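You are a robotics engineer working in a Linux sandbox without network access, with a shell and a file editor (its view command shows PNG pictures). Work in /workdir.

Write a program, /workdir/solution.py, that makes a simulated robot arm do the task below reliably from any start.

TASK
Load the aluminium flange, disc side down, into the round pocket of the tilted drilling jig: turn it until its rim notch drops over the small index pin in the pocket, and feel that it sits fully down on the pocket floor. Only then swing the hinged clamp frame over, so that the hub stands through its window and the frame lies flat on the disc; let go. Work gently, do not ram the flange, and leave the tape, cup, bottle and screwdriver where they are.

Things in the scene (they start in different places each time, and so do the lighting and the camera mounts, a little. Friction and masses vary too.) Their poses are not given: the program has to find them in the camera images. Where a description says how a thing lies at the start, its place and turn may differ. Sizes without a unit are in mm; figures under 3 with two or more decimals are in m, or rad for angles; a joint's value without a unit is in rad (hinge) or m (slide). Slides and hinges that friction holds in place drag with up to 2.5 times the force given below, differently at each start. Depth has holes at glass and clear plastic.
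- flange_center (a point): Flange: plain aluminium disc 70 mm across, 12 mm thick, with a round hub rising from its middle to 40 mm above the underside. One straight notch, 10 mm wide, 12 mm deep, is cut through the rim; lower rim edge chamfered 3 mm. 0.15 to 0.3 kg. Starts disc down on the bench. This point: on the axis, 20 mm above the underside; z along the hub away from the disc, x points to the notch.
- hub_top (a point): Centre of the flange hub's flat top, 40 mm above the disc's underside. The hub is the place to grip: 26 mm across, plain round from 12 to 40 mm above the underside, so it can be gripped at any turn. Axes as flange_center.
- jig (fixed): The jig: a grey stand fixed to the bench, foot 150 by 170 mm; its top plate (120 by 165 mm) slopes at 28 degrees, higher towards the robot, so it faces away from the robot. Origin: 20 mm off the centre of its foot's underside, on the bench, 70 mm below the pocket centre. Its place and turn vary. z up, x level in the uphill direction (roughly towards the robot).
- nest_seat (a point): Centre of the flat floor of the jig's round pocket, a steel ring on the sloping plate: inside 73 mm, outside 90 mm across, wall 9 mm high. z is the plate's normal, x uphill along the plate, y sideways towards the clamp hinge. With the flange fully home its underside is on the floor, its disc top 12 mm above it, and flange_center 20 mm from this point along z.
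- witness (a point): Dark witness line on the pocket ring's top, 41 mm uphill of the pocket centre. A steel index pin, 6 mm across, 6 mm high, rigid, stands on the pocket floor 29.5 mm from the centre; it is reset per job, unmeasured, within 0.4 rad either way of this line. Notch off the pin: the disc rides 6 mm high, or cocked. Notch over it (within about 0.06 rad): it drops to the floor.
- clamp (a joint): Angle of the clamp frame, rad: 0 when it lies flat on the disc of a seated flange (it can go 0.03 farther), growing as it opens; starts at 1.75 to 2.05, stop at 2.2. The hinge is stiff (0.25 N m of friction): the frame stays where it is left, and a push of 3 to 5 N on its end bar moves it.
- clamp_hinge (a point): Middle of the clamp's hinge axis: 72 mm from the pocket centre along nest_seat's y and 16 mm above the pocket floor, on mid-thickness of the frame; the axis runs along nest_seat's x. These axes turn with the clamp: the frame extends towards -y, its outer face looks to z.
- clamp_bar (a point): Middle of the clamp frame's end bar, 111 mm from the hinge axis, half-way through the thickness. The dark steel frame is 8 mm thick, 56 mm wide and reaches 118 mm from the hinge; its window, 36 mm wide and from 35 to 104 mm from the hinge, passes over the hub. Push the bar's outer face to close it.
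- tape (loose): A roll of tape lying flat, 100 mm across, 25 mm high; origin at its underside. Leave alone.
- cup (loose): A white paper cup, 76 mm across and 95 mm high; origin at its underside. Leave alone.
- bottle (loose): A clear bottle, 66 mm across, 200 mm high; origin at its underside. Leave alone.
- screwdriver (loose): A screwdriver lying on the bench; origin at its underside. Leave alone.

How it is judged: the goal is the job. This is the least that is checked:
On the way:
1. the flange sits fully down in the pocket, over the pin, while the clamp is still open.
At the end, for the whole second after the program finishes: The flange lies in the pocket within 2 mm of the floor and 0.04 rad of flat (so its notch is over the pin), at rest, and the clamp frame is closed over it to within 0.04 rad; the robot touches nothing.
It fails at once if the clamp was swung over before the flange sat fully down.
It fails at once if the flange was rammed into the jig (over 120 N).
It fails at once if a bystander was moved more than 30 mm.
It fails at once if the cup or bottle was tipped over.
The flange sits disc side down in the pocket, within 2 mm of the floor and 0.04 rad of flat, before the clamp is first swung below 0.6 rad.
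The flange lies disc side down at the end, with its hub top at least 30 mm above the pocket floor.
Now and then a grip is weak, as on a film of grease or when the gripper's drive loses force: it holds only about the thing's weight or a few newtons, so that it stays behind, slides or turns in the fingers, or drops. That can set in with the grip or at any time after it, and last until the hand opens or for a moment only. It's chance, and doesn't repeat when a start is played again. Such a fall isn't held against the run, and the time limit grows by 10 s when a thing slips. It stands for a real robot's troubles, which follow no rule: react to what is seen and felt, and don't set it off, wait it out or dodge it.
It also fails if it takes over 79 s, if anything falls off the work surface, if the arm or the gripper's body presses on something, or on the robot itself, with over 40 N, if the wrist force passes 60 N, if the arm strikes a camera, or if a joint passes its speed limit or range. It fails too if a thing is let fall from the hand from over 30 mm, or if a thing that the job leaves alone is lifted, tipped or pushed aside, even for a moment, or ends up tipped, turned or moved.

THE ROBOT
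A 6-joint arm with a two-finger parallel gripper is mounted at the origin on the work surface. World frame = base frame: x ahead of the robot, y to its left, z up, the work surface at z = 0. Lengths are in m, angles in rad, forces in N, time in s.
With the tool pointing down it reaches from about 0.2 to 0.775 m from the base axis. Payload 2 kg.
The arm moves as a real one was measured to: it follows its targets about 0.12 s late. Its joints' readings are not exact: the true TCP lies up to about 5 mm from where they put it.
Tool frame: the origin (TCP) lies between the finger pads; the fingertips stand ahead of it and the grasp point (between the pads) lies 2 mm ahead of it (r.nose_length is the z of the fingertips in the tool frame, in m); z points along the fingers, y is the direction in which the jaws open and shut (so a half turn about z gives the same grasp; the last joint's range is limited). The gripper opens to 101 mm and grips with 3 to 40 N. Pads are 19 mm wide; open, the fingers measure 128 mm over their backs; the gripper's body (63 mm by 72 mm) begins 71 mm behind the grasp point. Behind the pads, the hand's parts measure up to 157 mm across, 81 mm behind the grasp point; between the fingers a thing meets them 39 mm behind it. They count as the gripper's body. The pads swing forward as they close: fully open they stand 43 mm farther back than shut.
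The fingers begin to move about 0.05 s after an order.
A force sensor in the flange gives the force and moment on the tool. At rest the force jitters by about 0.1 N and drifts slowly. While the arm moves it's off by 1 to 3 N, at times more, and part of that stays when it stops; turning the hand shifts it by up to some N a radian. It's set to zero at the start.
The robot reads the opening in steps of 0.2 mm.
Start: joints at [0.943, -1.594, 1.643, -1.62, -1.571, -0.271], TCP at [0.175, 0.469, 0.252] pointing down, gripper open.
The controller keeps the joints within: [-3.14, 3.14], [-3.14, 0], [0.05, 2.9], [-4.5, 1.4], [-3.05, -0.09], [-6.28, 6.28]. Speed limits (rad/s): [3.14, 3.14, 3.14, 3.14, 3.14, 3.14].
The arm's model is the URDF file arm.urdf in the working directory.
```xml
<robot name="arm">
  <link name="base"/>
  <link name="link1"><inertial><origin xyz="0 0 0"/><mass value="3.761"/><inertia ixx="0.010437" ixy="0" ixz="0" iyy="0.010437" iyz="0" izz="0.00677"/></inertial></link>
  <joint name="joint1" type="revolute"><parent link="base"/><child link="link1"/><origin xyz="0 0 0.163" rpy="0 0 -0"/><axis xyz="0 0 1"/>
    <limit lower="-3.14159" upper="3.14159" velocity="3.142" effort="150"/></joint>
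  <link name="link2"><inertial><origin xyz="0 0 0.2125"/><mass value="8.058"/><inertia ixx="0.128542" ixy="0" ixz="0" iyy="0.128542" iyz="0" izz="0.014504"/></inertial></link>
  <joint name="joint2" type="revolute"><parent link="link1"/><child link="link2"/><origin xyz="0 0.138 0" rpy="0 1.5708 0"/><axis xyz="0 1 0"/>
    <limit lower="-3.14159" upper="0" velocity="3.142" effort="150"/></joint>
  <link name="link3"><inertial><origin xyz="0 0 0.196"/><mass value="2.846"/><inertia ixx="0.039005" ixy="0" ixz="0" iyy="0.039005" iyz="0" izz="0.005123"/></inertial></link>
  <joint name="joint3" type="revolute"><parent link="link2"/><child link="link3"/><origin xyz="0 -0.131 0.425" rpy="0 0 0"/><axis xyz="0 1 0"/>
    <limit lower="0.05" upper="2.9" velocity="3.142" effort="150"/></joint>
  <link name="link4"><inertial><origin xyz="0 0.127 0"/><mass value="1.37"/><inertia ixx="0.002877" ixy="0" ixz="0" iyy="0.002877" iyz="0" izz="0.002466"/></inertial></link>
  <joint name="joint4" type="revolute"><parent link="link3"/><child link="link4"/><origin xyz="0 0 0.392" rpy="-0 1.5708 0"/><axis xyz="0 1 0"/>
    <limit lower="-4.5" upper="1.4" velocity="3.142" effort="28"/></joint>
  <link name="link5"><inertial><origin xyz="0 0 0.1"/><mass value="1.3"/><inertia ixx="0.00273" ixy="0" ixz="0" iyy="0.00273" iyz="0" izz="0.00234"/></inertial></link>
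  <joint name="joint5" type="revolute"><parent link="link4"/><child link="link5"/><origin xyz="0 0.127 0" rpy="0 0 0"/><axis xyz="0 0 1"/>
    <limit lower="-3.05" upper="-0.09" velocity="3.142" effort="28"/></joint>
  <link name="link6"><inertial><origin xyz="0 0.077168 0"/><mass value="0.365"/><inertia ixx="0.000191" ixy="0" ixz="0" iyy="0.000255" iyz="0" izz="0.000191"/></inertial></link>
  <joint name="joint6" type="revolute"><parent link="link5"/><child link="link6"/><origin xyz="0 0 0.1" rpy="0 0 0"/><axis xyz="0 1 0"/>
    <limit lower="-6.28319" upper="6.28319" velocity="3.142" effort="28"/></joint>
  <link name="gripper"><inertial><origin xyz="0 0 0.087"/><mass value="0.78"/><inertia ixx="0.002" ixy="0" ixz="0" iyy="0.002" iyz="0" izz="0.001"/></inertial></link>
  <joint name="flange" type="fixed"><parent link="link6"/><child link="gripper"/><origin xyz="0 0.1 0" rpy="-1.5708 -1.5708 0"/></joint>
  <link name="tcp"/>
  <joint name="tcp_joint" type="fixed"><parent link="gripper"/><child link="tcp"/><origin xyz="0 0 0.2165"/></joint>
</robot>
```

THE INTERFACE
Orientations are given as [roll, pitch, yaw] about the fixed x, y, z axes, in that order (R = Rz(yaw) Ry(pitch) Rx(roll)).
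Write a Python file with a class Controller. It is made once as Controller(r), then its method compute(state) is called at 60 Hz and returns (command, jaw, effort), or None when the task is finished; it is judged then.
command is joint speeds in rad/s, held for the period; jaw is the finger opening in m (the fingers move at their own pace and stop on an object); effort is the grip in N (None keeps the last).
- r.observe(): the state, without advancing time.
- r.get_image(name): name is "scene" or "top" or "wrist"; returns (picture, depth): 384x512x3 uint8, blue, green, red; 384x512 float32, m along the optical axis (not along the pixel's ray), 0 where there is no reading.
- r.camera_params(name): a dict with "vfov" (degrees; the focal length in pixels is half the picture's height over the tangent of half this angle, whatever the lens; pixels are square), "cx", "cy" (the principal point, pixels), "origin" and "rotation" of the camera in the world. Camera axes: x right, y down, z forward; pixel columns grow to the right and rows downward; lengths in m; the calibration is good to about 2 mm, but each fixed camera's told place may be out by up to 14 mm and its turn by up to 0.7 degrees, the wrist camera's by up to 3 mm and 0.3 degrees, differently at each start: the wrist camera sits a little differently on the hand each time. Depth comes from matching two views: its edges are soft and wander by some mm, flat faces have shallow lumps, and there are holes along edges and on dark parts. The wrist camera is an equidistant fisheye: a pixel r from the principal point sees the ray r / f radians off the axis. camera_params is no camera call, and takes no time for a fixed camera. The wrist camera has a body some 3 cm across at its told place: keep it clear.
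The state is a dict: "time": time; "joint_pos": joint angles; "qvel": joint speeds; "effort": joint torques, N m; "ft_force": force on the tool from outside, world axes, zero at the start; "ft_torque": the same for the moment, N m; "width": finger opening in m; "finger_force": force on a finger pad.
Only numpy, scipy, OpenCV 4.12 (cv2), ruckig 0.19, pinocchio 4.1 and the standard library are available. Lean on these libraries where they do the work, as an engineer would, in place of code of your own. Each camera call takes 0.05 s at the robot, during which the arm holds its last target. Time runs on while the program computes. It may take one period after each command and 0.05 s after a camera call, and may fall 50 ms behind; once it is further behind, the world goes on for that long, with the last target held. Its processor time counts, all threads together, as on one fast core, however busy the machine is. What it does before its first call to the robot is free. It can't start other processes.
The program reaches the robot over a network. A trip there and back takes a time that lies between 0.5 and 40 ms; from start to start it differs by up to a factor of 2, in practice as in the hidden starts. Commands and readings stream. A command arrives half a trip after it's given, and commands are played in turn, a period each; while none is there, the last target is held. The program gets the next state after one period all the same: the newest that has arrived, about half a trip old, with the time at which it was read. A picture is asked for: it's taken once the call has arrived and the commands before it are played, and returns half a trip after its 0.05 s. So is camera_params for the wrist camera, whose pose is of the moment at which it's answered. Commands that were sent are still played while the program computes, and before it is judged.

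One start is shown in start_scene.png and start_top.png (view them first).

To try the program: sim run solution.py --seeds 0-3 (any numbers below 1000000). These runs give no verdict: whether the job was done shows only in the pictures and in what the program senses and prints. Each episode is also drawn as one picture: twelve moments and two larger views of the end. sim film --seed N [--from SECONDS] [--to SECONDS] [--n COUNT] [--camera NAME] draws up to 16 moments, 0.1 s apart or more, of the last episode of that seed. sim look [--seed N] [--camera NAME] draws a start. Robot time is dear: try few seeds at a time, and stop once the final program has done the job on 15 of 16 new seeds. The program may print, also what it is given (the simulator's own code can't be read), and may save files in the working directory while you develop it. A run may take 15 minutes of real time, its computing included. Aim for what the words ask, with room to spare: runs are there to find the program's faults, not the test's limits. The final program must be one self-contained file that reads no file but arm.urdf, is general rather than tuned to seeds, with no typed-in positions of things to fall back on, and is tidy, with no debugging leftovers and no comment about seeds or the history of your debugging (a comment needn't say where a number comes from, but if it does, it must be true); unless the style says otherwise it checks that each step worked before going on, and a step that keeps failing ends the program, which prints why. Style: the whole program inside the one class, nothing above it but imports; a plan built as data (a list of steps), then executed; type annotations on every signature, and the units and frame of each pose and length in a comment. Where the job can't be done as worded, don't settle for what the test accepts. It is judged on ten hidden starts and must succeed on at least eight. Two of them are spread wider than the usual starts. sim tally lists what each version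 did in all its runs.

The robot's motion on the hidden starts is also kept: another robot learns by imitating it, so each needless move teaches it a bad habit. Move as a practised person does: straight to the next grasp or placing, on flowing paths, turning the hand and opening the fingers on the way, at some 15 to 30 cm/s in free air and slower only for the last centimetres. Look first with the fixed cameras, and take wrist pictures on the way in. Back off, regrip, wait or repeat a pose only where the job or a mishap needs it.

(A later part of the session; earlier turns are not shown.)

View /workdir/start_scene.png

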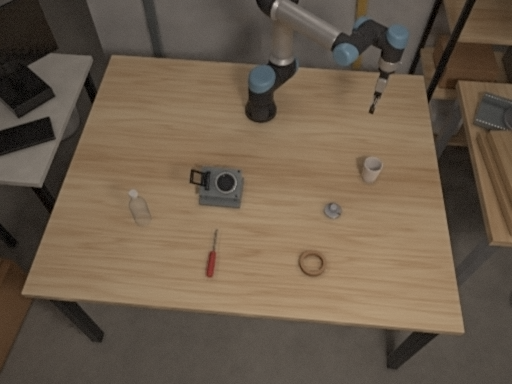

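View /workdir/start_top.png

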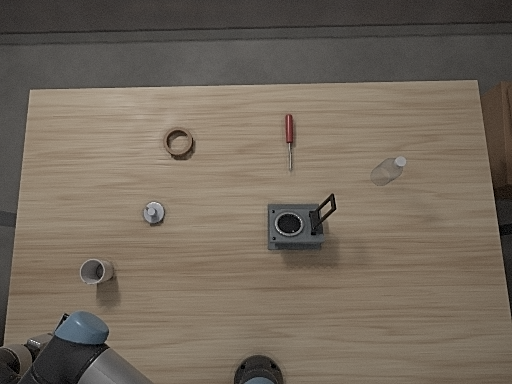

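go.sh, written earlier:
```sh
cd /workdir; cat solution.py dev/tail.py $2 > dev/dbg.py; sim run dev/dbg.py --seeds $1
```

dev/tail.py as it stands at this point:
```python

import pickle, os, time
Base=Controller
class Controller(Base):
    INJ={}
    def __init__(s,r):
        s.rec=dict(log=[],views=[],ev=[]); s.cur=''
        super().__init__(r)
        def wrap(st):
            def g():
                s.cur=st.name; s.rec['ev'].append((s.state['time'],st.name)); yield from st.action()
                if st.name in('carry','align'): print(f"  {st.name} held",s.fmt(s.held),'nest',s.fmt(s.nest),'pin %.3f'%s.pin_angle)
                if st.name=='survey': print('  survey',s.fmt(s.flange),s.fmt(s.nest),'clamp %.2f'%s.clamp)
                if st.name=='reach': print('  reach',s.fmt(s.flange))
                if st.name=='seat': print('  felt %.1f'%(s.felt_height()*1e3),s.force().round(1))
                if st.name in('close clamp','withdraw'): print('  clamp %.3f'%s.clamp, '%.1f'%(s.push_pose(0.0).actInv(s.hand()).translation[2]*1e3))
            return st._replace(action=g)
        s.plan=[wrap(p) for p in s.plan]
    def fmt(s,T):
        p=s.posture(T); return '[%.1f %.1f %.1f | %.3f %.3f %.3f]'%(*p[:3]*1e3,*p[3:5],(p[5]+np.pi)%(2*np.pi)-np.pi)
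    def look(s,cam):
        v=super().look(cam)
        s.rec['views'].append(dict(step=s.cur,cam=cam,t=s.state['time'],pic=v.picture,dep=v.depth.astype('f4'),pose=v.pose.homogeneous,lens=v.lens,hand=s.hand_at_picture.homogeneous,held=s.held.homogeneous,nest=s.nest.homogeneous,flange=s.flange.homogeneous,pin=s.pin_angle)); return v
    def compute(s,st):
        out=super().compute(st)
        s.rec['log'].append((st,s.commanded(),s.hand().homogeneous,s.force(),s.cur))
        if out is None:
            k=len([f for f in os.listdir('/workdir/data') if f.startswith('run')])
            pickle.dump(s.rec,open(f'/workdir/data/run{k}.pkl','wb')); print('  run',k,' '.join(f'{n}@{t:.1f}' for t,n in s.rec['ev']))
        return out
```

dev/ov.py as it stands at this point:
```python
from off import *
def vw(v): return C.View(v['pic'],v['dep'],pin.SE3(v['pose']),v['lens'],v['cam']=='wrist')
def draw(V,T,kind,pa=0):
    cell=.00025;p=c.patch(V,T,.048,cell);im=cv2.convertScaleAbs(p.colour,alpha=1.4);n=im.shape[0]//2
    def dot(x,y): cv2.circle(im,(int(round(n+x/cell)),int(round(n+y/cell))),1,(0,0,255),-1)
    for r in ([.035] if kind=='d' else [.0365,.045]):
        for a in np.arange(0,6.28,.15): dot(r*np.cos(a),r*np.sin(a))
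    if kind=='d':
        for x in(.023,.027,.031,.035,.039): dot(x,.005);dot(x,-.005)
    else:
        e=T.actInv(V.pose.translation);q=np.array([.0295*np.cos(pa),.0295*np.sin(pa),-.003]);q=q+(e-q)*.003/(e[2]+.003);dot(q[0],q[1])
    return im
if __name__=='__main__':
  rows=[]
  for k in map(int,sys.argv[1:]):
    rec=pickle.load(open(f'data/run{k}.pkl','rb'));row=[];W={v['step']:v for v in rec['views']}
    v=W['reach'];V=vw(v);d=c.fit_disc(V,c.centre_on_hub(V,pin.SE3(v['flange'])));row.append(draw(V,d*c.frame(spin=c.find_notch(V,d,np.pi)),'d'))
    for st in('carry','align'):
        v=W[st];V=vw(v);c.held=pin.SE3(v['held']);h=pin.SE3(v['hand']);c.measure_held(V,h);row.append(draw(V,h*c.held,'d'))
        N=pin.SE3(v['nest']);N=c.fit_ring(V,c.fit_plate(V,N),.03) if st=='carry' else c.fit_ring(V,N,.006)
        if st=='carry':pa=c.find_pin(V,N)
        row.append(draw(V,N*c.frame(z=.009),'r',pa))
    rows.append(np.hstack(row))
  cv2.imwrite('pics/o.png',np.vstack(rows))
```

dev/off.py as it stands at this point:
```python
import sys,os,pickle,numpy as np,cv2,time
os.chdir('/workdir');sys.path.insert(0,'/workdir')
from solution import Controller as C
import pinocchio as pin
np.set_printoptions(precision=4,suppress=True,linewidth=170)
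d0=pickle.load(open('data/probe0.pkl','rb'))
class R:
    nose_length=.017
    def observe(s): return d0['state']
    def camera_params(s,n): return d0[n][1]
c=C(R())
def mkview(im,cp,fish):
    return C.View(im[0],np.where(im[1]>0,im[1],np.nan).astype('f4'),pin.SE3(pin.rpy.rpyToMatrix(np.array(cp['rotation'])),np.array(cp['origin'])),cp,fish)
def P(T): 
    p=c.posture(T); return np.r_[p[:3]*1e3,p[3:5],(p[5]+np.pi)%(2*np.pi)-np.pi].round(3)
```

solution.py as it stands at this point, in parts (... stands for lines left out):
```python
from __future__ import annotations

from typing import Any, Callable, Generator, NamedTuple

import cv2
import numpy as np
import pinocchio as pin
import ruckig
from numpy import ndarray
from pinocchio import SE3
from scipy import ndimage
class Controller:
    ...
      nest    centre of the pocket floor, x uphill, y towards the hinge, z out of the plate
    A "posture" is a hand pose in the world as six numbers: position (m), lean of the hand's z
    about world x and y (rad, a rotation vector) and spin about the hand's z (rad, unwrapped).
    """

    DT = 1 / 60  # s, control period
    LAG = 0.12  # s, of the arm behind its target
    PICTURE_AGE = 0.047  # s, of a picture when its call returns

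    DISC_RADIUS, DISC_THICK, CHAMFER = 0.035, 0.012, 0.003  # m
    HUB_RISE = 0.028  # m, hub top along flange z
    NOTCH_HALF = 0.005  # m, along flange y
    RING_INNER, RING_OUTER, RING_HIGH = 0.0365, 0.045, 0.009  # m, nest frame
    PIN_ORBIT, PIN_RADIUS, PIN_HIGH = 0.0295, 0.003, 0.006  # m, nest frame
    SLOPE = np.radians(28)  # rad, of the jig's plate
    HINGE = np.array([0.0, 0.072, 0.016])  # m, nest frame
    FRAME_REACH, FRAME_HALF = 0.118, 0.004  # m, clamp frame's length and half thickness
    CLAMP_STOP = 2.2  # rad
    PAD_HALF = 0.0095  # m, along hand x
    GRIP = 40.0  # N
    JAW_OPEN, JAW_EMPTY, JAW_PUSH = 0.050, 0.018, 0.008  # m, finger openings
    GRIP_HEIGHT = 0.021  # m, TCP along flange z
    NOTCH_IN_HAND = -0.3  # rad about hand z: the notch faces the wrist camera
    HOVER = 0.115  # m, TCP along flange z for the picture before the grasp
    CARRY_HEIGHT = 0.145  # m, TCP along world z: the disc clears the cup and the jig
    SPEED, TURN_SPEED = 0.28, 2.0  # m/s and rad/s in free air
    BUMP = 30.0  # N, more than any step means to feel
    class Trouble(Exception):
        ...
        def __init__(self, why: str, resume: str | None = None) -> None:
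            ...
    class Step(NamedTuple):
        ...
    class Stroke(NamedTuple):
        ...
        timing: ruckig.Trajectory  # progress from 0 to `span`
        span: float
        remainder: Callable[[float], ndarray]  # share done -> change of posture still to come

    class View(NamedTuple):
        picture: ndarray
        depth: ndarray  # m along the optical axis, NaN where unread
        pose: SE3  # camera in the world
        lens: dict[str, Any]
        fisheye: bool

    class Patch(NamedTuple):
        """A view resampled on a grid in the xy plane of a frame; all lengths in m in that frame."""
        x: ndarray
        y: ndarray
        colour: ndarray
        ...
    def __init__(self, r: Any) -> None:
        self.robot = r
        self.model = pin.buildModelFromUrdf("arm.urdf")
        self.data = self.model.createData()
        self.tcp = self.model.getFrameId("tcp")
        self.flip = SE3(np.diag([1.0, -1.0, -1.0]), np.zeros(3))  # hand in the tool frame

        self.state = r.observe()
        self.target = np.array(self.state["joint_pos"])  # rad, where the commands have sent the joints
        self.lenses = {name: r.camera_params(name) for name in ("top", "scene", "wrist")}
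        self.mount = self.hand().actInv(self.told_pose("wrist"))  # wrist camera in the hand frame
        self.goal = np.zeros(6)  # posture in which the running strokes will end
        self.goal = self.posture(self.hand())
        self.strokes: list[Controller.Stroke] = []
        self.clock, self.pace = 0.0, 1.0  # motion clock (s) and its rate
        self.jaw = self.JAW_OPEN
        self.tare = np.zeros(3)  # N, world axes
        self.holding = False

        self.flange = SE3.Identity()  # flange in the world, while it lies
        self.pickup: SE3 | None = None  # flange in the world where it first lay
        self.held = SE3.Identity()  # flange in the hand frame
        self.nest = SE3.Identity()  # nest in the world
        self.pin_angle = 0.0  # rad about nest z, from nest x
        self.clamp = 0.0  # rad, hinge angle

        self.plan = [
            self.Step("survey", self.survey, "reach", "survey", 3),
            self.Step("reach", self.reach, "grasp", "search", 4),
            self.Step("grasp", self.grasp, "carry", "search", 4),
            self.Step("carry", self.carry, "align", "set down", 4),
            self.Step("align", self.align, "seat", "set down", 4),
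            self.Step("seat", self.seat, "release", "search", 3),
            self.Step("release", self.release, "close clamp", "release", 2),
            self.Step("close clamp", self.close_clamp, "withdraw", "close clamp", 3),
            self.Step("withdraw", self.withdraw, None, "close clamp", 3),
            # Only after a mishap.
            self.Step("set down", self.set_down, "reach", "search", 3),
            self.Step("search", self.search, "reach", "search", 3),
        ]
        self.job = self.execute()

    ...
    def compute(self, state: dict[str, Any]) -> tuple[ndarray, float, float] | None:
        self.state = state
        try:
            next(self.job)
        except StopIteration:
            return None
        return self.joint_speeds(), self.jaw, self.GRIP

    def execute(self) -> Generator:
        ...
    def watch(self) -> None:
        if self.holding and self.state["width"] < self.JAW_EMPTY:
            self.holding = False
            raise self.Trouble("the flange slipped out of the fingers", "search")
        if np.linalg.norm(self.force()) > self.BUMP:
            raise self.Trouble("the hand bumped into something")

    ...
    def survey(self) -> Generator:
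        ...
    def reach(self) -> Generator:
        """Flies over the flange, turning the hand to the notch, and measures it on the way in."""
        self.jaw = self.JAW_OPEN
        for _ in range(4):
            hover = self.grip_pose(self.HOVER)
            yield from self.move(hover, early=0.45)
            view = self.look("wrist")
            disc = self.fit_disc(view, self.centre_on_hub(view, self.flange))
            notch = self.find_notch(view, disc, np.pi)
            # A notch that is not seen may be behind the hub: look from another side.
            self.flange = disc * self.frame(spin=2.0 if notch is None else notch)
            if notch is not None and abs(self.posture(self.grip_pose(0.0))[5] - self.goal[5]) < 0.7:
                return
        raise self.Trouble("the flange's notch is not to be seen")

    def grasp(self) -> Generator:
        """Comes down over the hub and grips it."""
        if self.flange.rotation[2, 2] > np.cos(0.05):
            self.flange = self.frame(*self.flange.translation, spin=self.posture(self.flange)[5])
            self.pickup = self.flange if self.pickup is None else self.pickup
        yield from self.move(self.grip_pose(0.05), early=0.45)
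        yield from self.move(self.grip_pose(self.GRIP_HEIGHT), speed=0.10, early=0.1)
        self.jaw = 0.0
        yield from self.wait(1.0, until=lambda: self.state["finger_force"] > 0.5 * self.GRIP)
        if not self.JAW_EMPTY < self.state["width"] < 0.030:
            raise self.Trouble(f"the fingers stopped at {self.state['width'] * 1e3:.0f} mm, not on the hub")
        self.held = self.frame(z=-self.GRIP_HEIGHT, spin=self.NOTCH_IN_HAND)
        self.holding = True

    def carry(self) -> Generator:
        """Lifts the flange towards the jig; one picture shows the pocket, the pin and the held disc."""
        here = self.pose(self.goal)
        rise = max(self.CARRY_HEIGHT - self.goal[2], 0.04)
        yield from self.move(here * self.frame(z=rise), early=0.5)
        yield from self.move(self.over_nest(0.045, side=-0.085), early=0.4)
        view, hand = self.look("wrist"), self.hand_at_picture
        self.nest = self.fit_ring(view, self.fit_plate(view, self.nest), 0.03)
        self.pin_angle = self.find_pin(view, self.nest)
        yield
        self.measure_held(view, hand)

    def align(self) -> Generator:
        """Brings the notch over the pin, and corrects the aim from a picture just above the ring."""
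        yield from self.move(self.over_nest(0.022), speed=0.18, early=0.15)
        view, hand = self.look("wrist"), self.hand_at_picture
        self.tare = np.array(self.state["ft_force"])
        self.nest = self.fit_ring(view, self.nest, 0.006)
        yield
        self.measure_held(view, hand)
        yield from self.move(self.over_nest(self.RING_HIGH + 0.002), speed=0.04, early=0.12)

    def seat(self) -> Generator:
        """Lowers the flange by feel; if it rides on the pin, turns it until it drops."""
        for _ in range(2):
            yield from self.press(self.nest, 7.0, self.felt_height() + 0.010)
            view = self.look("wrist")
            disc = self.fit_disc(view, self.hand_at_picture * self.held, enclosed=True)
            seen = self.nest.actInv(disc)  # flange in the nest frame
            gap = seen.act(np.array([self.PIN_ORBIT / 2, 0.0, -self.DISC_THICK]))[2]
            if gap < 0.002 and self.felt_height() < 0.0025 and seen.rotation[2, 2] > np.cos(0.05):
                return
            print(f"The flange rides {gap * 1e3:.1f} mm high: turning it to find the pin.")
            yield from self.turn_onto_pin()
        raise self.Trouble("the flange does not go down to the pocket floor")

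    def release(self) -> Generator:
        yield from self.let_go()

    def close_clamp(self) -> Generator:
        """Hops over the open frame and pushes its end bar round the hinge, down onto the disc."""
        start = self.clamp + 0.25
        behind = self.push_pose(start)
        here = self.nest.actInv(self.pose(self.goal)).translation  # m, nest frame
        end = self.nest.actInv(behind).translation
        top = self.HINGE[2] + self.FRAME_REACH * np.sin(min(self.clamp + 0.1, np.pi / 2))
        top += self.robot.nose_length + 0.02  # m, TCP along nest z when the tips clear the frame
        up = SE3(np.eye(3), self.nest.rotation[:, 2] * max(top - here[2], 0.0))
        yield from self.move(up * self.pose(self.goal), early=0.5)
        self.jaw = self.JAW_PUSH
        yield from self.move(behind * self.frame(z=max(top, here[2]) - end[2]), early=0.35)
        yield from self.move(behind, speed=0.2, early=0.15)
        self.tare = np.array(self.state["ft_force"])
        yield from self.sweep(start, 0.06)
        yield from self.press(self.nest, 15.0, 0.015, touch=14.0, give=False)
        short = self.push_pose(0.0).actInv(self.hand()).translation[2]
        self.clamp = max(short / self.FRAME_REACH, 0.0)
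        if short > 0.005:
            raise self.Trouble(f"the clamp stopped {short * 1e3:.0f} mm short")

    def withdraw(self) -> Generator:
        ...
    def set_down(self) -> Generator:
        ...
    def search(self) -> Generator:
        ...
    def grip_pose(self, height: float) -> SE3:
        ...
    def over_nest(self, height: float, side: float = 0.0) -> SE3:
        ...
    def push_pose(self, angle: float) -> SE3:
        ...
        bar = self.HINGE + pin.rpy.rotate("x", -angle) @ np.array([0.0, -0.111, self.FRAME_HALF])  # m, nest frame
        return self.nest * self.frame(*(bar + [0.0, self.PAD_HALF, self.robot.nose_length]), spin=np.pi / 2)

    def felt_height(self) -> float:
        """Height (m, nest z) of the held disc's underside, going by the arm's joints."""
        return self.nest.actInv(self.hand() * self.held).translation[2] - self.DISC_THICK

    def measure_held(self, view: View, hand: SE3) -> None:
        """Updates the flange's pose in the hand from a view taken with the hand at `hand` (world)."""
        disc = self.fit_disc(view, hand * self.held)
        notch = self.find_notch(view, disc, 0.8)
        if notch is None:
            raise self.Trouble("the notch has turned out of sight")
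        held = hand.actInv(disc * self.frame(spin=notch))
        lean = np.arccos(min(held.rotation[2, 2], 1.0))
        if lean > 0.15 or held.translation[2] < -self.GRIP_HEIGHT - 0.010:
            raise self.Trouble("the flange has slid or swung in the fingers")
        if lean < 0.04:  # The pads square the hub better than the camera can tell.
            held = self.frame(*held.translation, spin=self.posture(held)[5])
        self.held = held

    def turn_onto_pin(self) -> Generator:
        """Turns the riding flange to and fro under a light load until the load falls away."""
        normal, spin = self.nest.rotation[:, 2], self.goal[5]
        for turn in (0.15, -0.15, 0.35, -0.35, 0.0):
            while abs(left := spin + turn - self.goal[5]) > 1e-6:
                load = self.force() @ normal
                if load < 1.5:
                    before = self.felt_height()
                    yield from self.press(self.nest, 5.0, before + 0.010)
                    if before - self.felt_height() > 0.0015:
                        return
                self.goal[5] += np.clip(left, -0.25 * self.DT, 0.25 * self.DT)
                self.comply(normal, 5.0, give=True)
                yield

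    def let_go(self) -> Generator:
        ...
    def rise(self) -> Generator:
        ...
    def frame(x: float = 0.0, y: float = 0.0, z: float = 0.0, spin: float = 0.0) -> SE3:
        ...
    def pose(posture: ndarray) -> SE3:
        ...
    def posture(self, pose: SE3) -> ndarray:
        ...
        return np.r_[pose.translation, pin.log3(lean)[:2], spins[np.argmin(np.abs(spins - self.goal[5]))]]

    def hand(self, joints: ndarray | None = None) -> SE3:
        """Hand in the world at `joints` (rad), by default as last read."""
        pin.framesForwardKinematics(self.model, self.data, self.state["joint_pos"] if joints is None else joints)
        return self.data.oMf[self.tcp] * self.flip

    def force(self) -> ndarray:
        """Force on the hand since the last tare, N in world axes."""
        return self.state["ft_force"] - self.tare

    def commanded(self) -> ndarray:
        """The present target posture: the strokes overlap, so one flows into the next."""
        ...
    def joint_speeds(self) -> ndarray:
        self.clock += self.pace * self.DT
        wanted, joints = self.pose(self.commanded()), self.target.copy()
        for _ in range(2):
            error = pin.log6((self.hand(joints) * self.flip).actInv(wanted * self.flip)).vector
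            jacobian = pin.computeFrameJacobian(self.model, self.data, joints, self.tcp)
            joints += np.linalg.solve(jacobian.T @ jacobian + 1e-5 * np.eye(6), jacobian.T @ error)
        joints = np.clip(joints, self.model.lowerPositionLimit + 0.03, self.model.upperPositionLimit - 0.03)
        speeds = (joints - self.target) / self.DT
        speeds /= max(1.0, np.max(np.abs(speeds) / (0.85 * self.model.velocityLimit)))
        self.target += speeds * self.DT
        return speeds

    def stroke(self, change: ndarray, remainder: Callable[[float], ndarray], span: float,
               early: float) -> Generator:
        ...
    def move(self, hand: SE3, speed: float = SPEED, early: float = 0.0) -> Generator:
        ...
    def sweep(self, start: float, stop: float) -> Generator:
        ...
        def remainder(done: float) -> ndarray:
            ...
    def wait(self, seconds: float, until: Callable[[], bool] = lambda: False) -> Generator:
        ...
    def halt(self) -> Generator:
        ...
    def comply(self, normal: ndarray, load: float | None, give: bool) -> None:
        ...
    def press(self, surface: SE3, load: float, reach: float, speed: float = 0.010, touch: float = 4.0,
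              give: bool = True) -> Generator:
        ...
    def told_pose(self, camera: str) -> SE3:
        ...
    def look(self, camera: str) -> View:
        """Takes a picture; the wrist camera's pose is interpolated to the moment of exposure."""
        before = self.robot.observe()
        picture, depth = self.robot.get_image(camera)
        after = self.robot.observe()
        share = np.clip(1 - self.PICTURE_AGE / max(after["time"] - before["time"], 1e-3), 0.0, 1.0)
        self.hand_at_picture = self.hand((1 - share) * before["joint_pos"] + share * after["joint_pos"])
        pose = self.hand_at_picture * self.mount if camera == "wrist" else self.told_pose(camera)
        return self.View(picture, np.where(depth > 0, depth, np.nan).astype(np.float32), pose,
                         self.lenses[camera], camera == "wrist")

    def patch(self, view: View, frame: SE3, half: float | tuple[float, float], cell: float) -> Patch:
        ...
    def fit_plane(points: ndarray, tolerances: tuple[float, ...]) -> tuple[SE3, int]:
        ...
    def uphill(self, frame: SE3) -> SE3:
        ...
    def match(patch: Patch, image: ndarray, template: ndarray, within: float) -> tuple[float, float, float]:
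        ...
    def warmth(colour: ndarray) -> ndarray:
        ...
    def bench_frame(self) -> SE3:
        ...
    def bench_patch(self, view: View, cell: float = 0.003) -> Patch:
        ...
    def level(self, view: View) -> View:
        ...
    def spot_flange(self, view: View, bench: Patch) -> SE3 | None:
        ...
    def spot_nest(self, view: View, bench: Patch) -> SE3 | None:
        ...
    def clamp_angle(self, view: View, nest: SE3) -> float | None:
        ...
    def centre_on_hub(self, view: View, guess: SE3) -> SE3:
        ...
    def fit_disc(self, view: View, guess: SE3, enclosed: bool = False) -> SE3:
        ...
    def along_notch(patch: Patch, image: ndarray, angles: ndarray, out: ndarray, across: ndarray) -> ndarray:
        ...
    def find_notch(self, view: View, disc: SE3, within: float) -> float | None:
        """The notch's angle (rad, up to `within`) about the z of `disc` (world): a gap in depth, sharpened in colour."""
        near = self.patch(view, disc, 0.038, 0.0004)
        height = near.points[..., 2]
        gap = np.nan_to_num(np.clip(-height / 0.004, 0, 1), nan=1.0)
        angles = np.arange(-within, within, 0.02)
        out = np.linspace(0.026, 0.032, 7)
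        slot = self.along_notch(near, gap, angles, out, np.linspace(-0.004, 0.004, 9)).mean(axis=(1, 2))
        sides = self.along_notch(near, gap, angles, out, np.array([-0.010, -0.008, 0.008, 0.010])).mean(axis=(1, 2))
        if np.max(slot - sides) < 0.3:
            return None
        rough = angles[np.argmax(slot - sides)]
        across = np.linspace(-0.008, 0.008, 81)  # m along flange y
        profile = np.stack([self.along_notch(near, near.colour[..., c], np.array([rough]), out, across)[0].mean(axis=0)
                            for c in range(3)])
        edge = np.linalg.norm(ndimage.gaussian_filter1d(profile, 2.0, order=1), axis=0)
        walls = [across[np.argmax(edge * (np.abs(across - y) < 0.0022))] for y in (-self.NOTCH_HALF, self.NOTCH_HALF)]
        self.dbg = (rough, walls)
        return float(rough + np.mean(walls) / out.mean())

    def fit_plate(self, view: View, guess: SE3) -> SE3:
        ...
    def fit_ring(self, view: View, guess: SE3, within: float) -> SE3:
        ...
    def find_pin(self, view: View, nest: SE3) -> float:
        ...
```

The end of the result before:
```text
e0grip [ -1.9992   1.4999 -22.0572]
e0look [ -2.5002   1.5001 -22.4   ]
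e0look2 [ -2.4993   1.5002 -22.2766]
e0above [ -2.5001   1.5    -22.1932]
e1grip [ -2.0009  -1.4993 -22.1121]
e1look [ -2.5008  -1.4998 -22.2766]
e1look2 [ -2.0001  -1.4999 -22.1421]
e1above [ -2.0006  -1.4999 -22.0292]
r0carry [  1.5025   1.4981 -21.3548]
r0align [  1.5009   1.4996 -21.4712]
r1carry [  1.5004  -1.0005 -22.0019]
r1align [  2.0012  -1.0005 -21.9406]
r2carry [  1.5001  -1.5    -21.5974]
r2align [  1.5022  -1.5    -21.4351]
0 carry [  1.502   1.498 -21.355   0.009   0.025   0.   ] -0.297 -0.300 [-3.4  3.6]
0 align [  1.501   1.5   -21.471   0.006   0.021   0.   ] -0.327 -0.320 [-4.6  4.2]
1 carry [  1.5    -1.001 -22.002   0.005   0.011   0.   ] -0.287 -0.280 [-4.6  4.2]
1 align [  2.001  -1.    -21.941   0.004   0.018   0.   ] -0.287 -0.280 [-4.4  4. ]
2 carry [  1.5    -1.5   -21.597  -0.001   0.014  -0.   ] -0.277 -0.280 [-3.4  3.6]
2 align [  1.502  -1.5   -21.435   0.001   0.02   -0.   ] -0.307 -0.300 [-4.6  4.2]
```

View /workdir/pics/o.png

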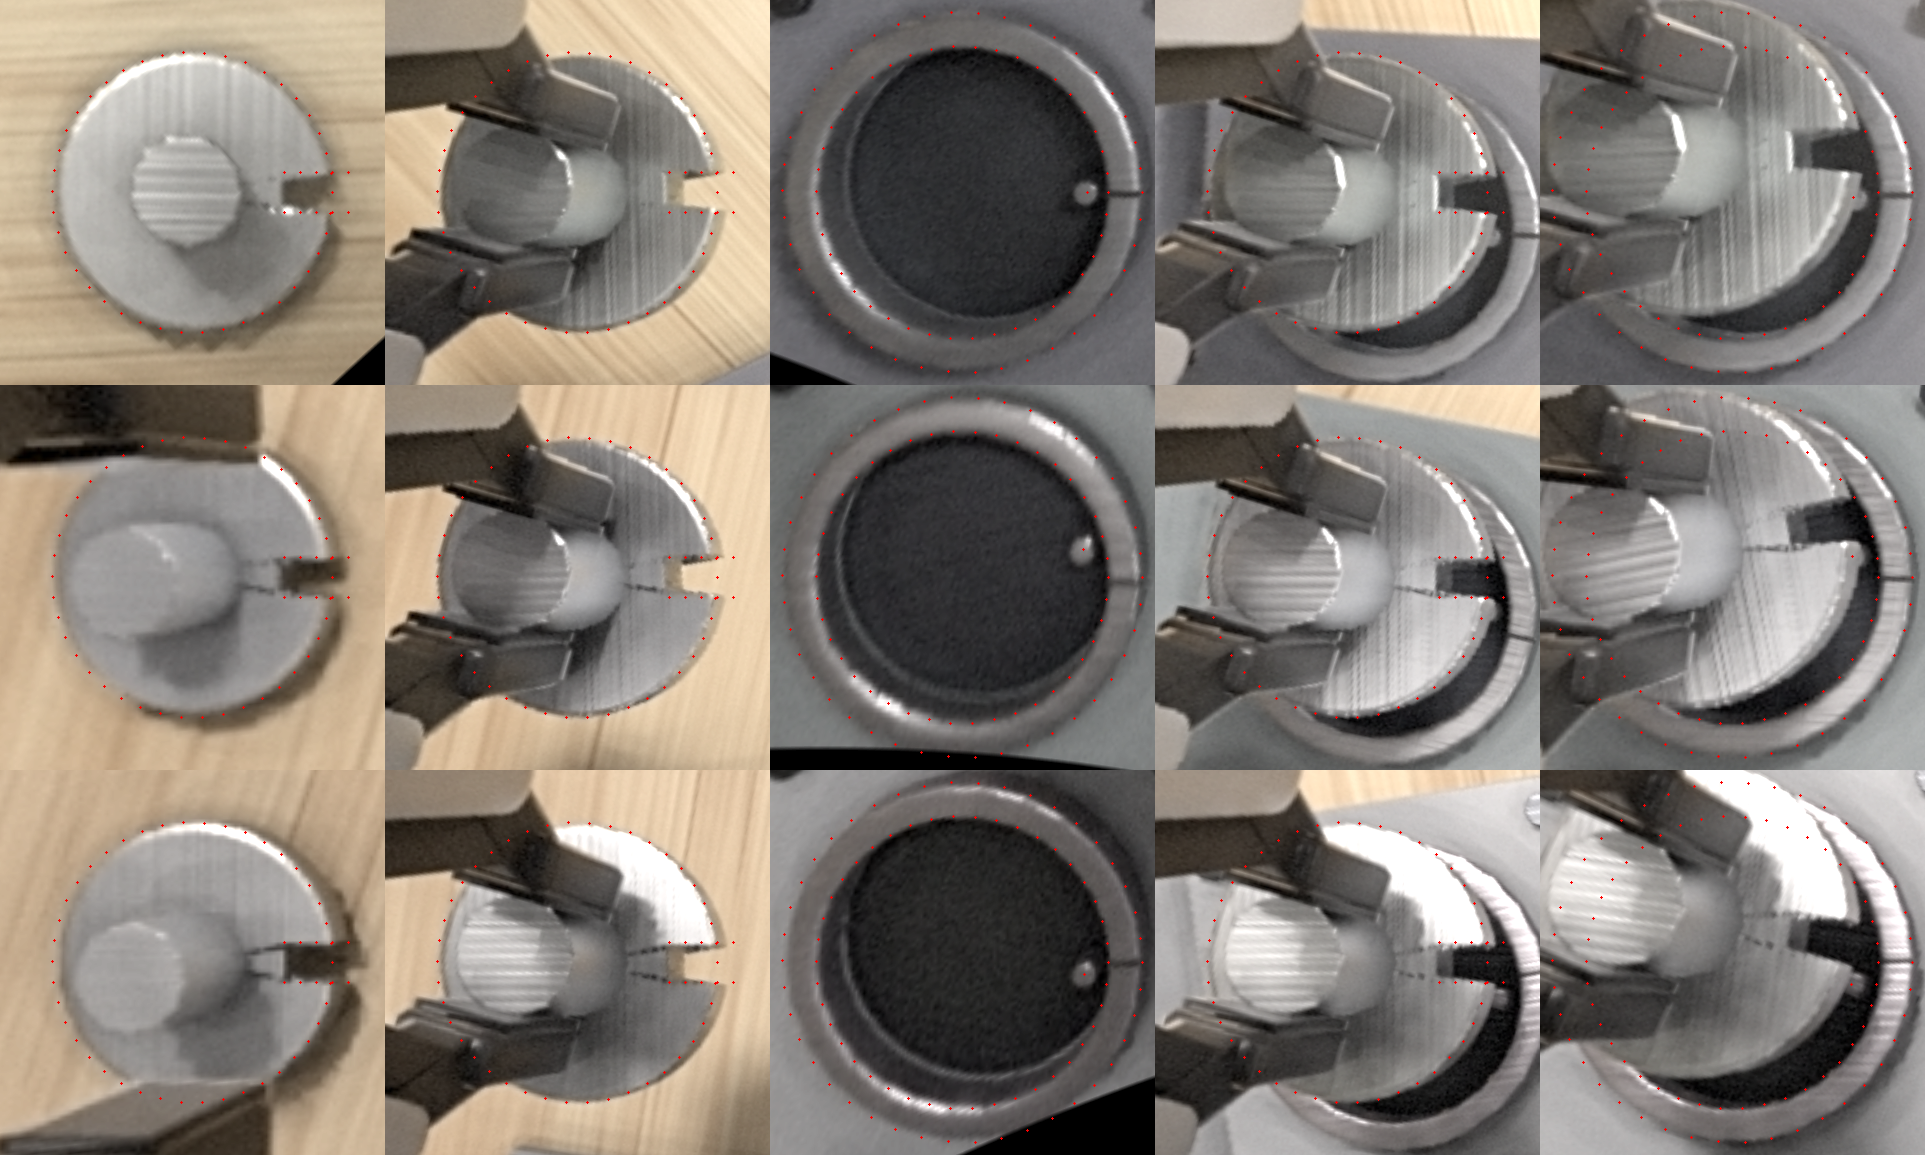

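```bash
cd /workdir; python3 - <<'E'
s=open('solution.py').read()
def rep(a,b,n=1):
    global s
    assert s.count(a)>=1,a
    s=s.replace(a,b)
rep("        self.dbg = (rough, walls)\n","")
rep("PICTURE_AGE = 0.047","PICTURE_AGE = 0.045")
rep("        pose: SE3  # camera in the world\n","        pose: SE3  # camera in the world\n        hand: SE3  # hand in the world when the picture was taken\n")
rep('''        self.hand_at_picture = self.hand((1 - share) * before["joint_pos"] + share * after["joint_pos"])
        pose = self.hand_at_picture * self.mount if camera == "wrist" else self.told_pose(camera)
        return self.View(picture, np.where(depth > 0, depth, np.nan).astype(np.float32), pose,
''','''        hand = self.hand((1 - share) * before["joint_pos"] + share * after["joint_pos"])
        pose = hand * self.mount if camera == "wrist" else self.told_pose(camera)
        return self.View(picture, np.where(depth > 0, depth, np.nan).astype(np.float32), pose, hand,
''')
rep('''            hover = self.grip_pose(self.HOVER)
            yield from self.move(hover, early=0.45)
''','''            yield from self.move(self.grip_pose(self.HOVER), early=0.3)
            self.zero_force()
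''')
rep("if self.flange.rotation[2, 2] > np.cos(0.05):","if self.flange.rotation[2, 2] > np.cos(0.08):  # It lies flat on the bench.")
rep('''side=-0.085), early=0.4)
        view, hand = self.look("wrist"), self.hand_at_picture
''','''side=-0.07), early=0.25)
        self.zero_force()
        view = self.look("wrist")
''')
rep("self.measure_held(view, hand)","self.measure_held(view)")
rep('''speed=0.18, early=0.15)
        view, hand = self.look("wrist"), self.hand_at_picture
        self.tare = np.array(self.state["ft_force"])
''','''speed=0.18, early=0.22)
        view = self.look("wrist")
''')
rep('''speed=0.04, early=0.12)
''','''speed=0.05, early=0.2)
        self.zero_force()
''')
rep('self.tare = np.array(self.state["ft_force"])','self.zero_force()')
rep('''    def force(self)''','''    def zero_force(self) -> None:
        """Takes the recent readings as zero; the hand must be touching nothing."""
        self.tare = np.median(self.readings, axis=0)

    def force(self)''')
rep("        self.holding = False\n\n","        self.readings = deque([np.zeros(3)], maxlen=12)  # N, world axes\n        self.holding = False\n\n")
rep("        self.state = state\n","        self.state = state\n        self.readings.append(state[\"ft_force\"])\n")
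rep("from typing","from collections import deque\nfrom typing")
rep('''    def measure_held(self, view: View, hand: SE3) -> None:
        """Updates the flange's pose in the hand from a view taken with the hand at `hand` (world)."""
        disc = self.fit_disc(view, hand * self.held)''','''    def measure_held(self, view: View) -> None:
        """Updates the flange's pose in the hand frame."""
        disc = self.fit_disc(view, view.hand * self.held)''')
rep("held = hand.actInv(","held = view.hand.actInv(")
rep("if lean < 0.04:","if lean < 0.06:")
a=s.index("        for _ in range(2):\n            yield from self.press(self.nest, 7.0");b=s.index("    def release")
s=s[:a]+'''        for searched in (False, True):
            yield from self.press(self.nest, 7.0, self.felt_height() + 0.010)
            view = self.look("wrist")
            disc = self.fit_disc(view, view.hand * self.held, enclosed=True)
            seen = self.nest.actInv(disc)  # flange in the nest frame
            gap = seen.act(np.array([self.PIN_ORBIT / 2, 0.0, -self.DISC_THICK]))[2]  # m, on the pin's side
            if gap < 0.002 and self.felt_height() < 0.0025 and seen.rotation[2, 2] > np.cos(0.06):
                return
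            if searched:
                raise self.Trouble(f"the flange stays {gap * 1e3:.0f} mm above the pocket floor",
                                   "search" if gap < self.PIN_HIGH + 0.001 else None)
            print(f"The flange rides {gap * 1e3:.0f} mm high: turning it to find the pin.")
            notch = self.find_notch(view, disc, 0.8) or 0.0
            yield from self.turn_onto_pin(self.pin_angle - pin.rpy.matrixToRpy(seen.rotation)[2] - notch)

'''+s[b:]
rep('''    def turn_onto_pin(self) -> Generator:
        """Turns the riding flange to and fro under a light load until the load falls away."""
        normal, spin = self.nest.rotation[:, 2], self.goal[5]
        for turn in (0.15, -0.15, 0.35, -0.35, 0.0):''','''    def turn_onto_pin(self, likely: float) -> Generator:
        """Turns the riding flange by `likely` (rad), then to and fro, until its light load falls away."""
        normal, spin = self.nest.rotation[:, 2], self.goal[5] + likely
        for turn in (0.0, 0.15, -0.15, 0.45, -0.45):''')
rep('self.Step("seat", self.seat, "release", "search", 3)','self.Step("seat", self.seat, "release", "set down", 3)')
rep('self.Step("set down", self.set_down, "reach", "search", 3)','self.Step("set down", self.set_down, "reach", "set down", 3)')
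rep("self.sweep(start, 0.06)","self.sweep(start, 0.05)")
open('solution.py','w').write(s)
t=open('dev/tail.py').read().replace("s.hand_at_picture","v.hand")
t=t.replace("    def compute(s,st):","""    def fit_disc(s,view,guess,enclosed=False):
        d=super().fit_disc(view,guess,enclosed)
        if enclosed: print('  seen',s.fmt(s.nest.actInv(d)))
        return d
    def compute(s,st):""")
open('dev/tail.py','w').write(t)
t=open('dev/ov.py').read().replace("pin.SE3(v['pose']),","pin.SE3(v['pose']),pin.SE3(v['hand']),").replace("c.measure_held(V,h)","c.measure_held(V)");open('dev/ov.py','w').write(t)
t=open('dev/off.py').read().replace("np.array(cp['origin'])),cp","np.array(cp['origin'])),None,cp");open('dev/off.py','w').write(t)
E
sh dev/go.sh 4-11
```

```text
seed 4: ran (15.51 s)
  peaks (forces smoothed over 0.04 s; joint_speed as a share of its limit): {'wrist_N': 14.97, 'joint_speed': 0.67}
  printed:
      survey [542.0 183.0 12.0 | 0.000 0.000 -1.442] [555.7 -6.1 72.6 | 0.119 0.474 2.896] clamp 2.01
      reach [548.9 180.2 12.9 | 0.006 -0.006 -1.469]
      carry held [-1.6 -0.0 -20.9 | 0.000 0.000 -0.279] nest [561.9 -7.3 71.9 | 0.142 0.459 2.841] pin 0.297
      align held [-1.7 -0.5 -21.0 | 0.000 0.000 -0.259] nest [562.2 -7.0 71.6 | 0.142 0.459 2.841] pin 0.297
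      seen [-0.1 0.0 12.3 | -0.000 0.006 0.297]
      felt 0.2 [ 1.9 -0.2  3.5]
      clamp 0.011 1.3
      clamp 0.001 58.8
    The flange is seated and the clamp is closed.
      run 3 survey@0.0 reach@0.0 grasp@2.0 carry@3.5 align@5.3 seat@6.7 release@8.1 close clamp@8.4 withdraw@13.3
seed 5: ran (15.62 s)
  peaks (forces smoothed over 0.04 s; joint_speed as a share of its limit): {'wrist_N': 15.28, 'joint_speed': 0.82}
  printed:
      survey [380.0 199.0 12.0 | 0.000 0.000 -2.542] [503.4 -90.0 71.3 | 0.059 0.485 3.020] clamp 2.18
      reach [379.3 197.0 11.5 | 0.001 -0.006 -2.470]
      carry held [0.7 -1.3 -20.4 | 0.000 0.000 -0.290] nest [504.6 -92.0 72.3 | 0.074 0.477 2.989] pin -0.353
      align held [0.6 -1.2 -20.4 | 0.000 0.000 -0.341] nest [505.1 -90.8 71.7 | 0.074 0.477 2.989] pin -0.353
      seen [-0.1 0.0 12.2 | 0.001 0.003 -0.353]
      felt 0.2 [ 1.8 -0.5  3.5]
      clamp 0.013 1.6
      clamp 0.000 59.2
    The flange is seated and the clamp is closed.
      run 4 survey@0.0 reach@0.0 grasp@1.7 carry@3.1 align@5.0 seat@6.4 release@7.8 close clamp@8.1 withdraw@13.4
seed 6: ran (15.73 s)
  peaks (forces smoothed over 0.04 s; joint_speed as a share of its limit): {'wrist_N': 15.97, 'joint_speed': 0.71}
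  printed:
      survey [526.0 259.0 12.0 | 0.000 0.000 -1.192] [504.7 -54.6 73.9 | 0.055 0.486 3.029] clamp 1.89
      reach [535.8 250.6 17.6 | 0.011 -0.005 -1.170]
      carry held [-0.9 -1.3 -21.7 | 0.000 0.000 -0.286] nest [513.9 -63.5 75.8 | 0.041 0.478 3.055] pin 0.136
      align held [-0.4 -1.4 -21.7 | 0.000 0.000 -0.319] nest [514.4 -63.1 75.4 | 0.041 0.478 3.055] pin 0.136
      seen [-0.1 0.0 12.1 | 0.005 -0.001 0.136]
      felt -0.0 [ 1.9 -0.   3.9]
      clamp 0.000 -3.0
      clamp -0.000 54.7
    The flange is seated and the clamp is closed.
      run 6 survey@0.0 reach@0.0 grasp@1.8 carry@3.2 align@5.1 seat@6.6 release@8.1 close clamp@8.3 withdraw@13.5
seed 7: ran (15.46 s)
  peaks (forces smoothed over 0.04 s; joint_speed as a share of its limit): {'wrist_N': 16.09, 'joint_speed': 0.65}
  printed:
      survey [410.0 182.0 12.0 | 0.000 0.000 1.958] [567.7 -66.2 70.2 | 0.074 0.483 2.990] clamp 2.06
      reach [425.5 184.6 14.2 | 0.000 -0.009 1.967]
      carry held [2.7 0.2 -20.8 | 0.000 0.000 -0.317] nest [581.5 -68.1 73.2 | 0.095 0.466 2.940] pin 0.254
      align held [2.5 -0.3 -20.7 | 0.000 0.000 -0.290] nest [580.4 -68.5 73.0 | 0.095 0.466 2.940] pin 0.254
      seen [-0.2 -0.1 12.3 | -0.005 0.003 0.254]
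      felt 0.2 [2.  0.3 3.8]
      clamp 0.000 -1.0
      clamp -0.001 56.5
    The flange is seated and the clamp is closed.
      run 5 survey@0.0 reach@0.0 grasp@1.7 carry@3.1 align@4.9 seat@6.3 release@7.8 close clamp@8.0 withdraw@13.2
seed 8: stopped at 11.57 s: the arm or the gripper's body pressed on something with over 40 N (gripper body on jig_c1) (11.57 s)
  peaks (forces smoothed over 0.04 s; joint_speed as a share of its limit): {'wrist_N': 41.22, 'joint_speed': 0.76}
  printed:
      survey [525.0 136.0 12.0 | 0.000 0.000 1.758] [620.4 -82.3 73.5 | -0.126 0.472 -2.882] clamp 2.04
      reach [523.4 142.0 16.4 | -0.004 -0.016 1.780]
      carry held [0.0 0.0 -21.7 | 0.000 0.000 -0.268] nest [622.6 -75.2 74.0 | -0.093 0.473 -2.948] pin -0.295
      align held [-0.0 -0.0 -22.1 | 0.000 0.000 -0.248] nest [621.8 -75.5 74.2 | -0.093 0.473 -2.948] pin -0.295
      seen [-0.1 -0.1 12.5 | -0.006 0.009 -0.295]
      felt 0.2 [1.1 0.8 3.2]
seed 9: ran (16.42 s)
  peaks (forces smoothed over 0.04 s; joint_speed as a share of its limit): {'wrist_N': 15.98, 'joint_speed': 0.69}
  printed:
      survey [549.0 385.0 12.0 | 0.000 0.000 2.458] [462.2 -161.6 70.9 | -0.106 0.477 -2.923] clamp 2.02
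      reach [539.9 380.1 15.5 | 0.005 -0.010 2.477]
      carry held [1.3 -2.5 -20.9 | 0.000 0.000 -0.246] nest [452.0 -171.0 73.6 | -0.096 0.477 -2.943] pin -0.377
      align held [1.4 -2.0 -20.7 | 0.000 0.000 -0.291] nest [452.3 -169.8 73.3 | -0.096 0.477 -2.943] pin -0.377
      seen [-0.2 -0.0 12.4 | 0.001 0.010 -0.377]
      felt 0.5 [0.9 0.7 2.9]
      clamp 0.000 -0.9
      clamp 0.002 56.7
    The flange is seated and the clamp is closed.
      run 8 survey@0.0 reach@0.0 grasp@1.7 carry@3.2 align@5.6 seat@7.1 release@8.5 close clamp@8.8 withdraw@14.2
seed 10: ran (15.6 s)
  peaks (forces smoothed over 0.04 s; joint_speed as a share of its limit): {'wrist_N': 15.78, 'joint_speed': 0.72}
  printed:
      survey [457.0 114.0 12.0 | 0.000 0.000 1.658] [506.8 -127.4 72.9 | 0.142 0.468 2.846] clamp 2.16
      reach [455.9 119.8 13.4 | 0.000 -0.009 1.681]
      carry held [0.9 1.3 -21.5 | 0.000 0.000 -0.276] nest [508.2 -122.4 71.2 | 0.117 0.467 2.896] pin -0.041
      align held [1.4 1.1 -21.5 | 0.000 0.000 -0.289] nest [507.3 -122.1 70.9 | 0.117 0.467 2.896] pin -0.041
      seen [-0.1 -0.0 12.1 | 0.001 0.005 -0.041]
      felt 0.1 [ 1.5 -0.1  3.7]
      clamp 0.004 0.5
      clamp -0.002 58.1
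    The flange is seated and the clamp is closed.
      run 7 survey@0.0 reach@0.0 grasp@2.0 carry@3.4 align@5.0 seat@6.4 release@7.9 close clamp@8.1 withdraw@13.4
seed 11: ran (15.4 s)
  peaks (forces smoothed over 0.04 s; joint_speed as a share of its limit): {'wrist_N': 17.69, 'joint_speed': 0.6}
  printed:
      survey [400.0 212.0 12.0 | 0.000 0.000 -1.842] [457.5 -132.0 74.3 | 0.167 0.459 2.793] clamp 2.03
      reach [407.7 211.9 13.6 | 0.008 0.001 -1.792]
      carry held [-0.6 -1.9 -21.3 | 0.000 0.000 -0.307] nest [467.9 -135.8 71.3 | 0.162 0.455 2.800] pin 0.411
      align held [-0.1 -2.1 -21.2 | 0.000 0.000 -0.277] nest [467.8 -135.6 71.2 | 0.162 0.455 2.800] pin 0.411
      seen [-0.1 -0.1 12.2 | 0.005 -0.002 0.411]
      felt 0.4 [1.8 0.7 3.9]
      clamp 0.002 0.3
      clamp 0.001 57.9
    The flange is seated and the clamp is closed.
      run 9 survey@0.0 reach@0.0 grasp@1.7 carry@3.1 align@5.0 seat@6.5 release@7.9 close clamp@8.1 withdraw@13.2
seed 4 drawn, picture: /workdir/pics/film_15_4.png
seed 5 drawn, picture: /workdir/pics/film_15_5.png
seed 6 drawn, picture: /workdir/pics/film_15_6.png
seed 7 drawn, picture: /workdir/pics/film_15_7.png
seed 8 drawn, picture: /workdir/pics/film_15_8.png
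seed 9 drawn, picture: /workdir/pics/film_15_9.png
seed 10 drawn, picture: /workdir/pics/film_15_10.png
seed 11 drawn, picture: /workdir/pics/film_15_11.png
8 run
```

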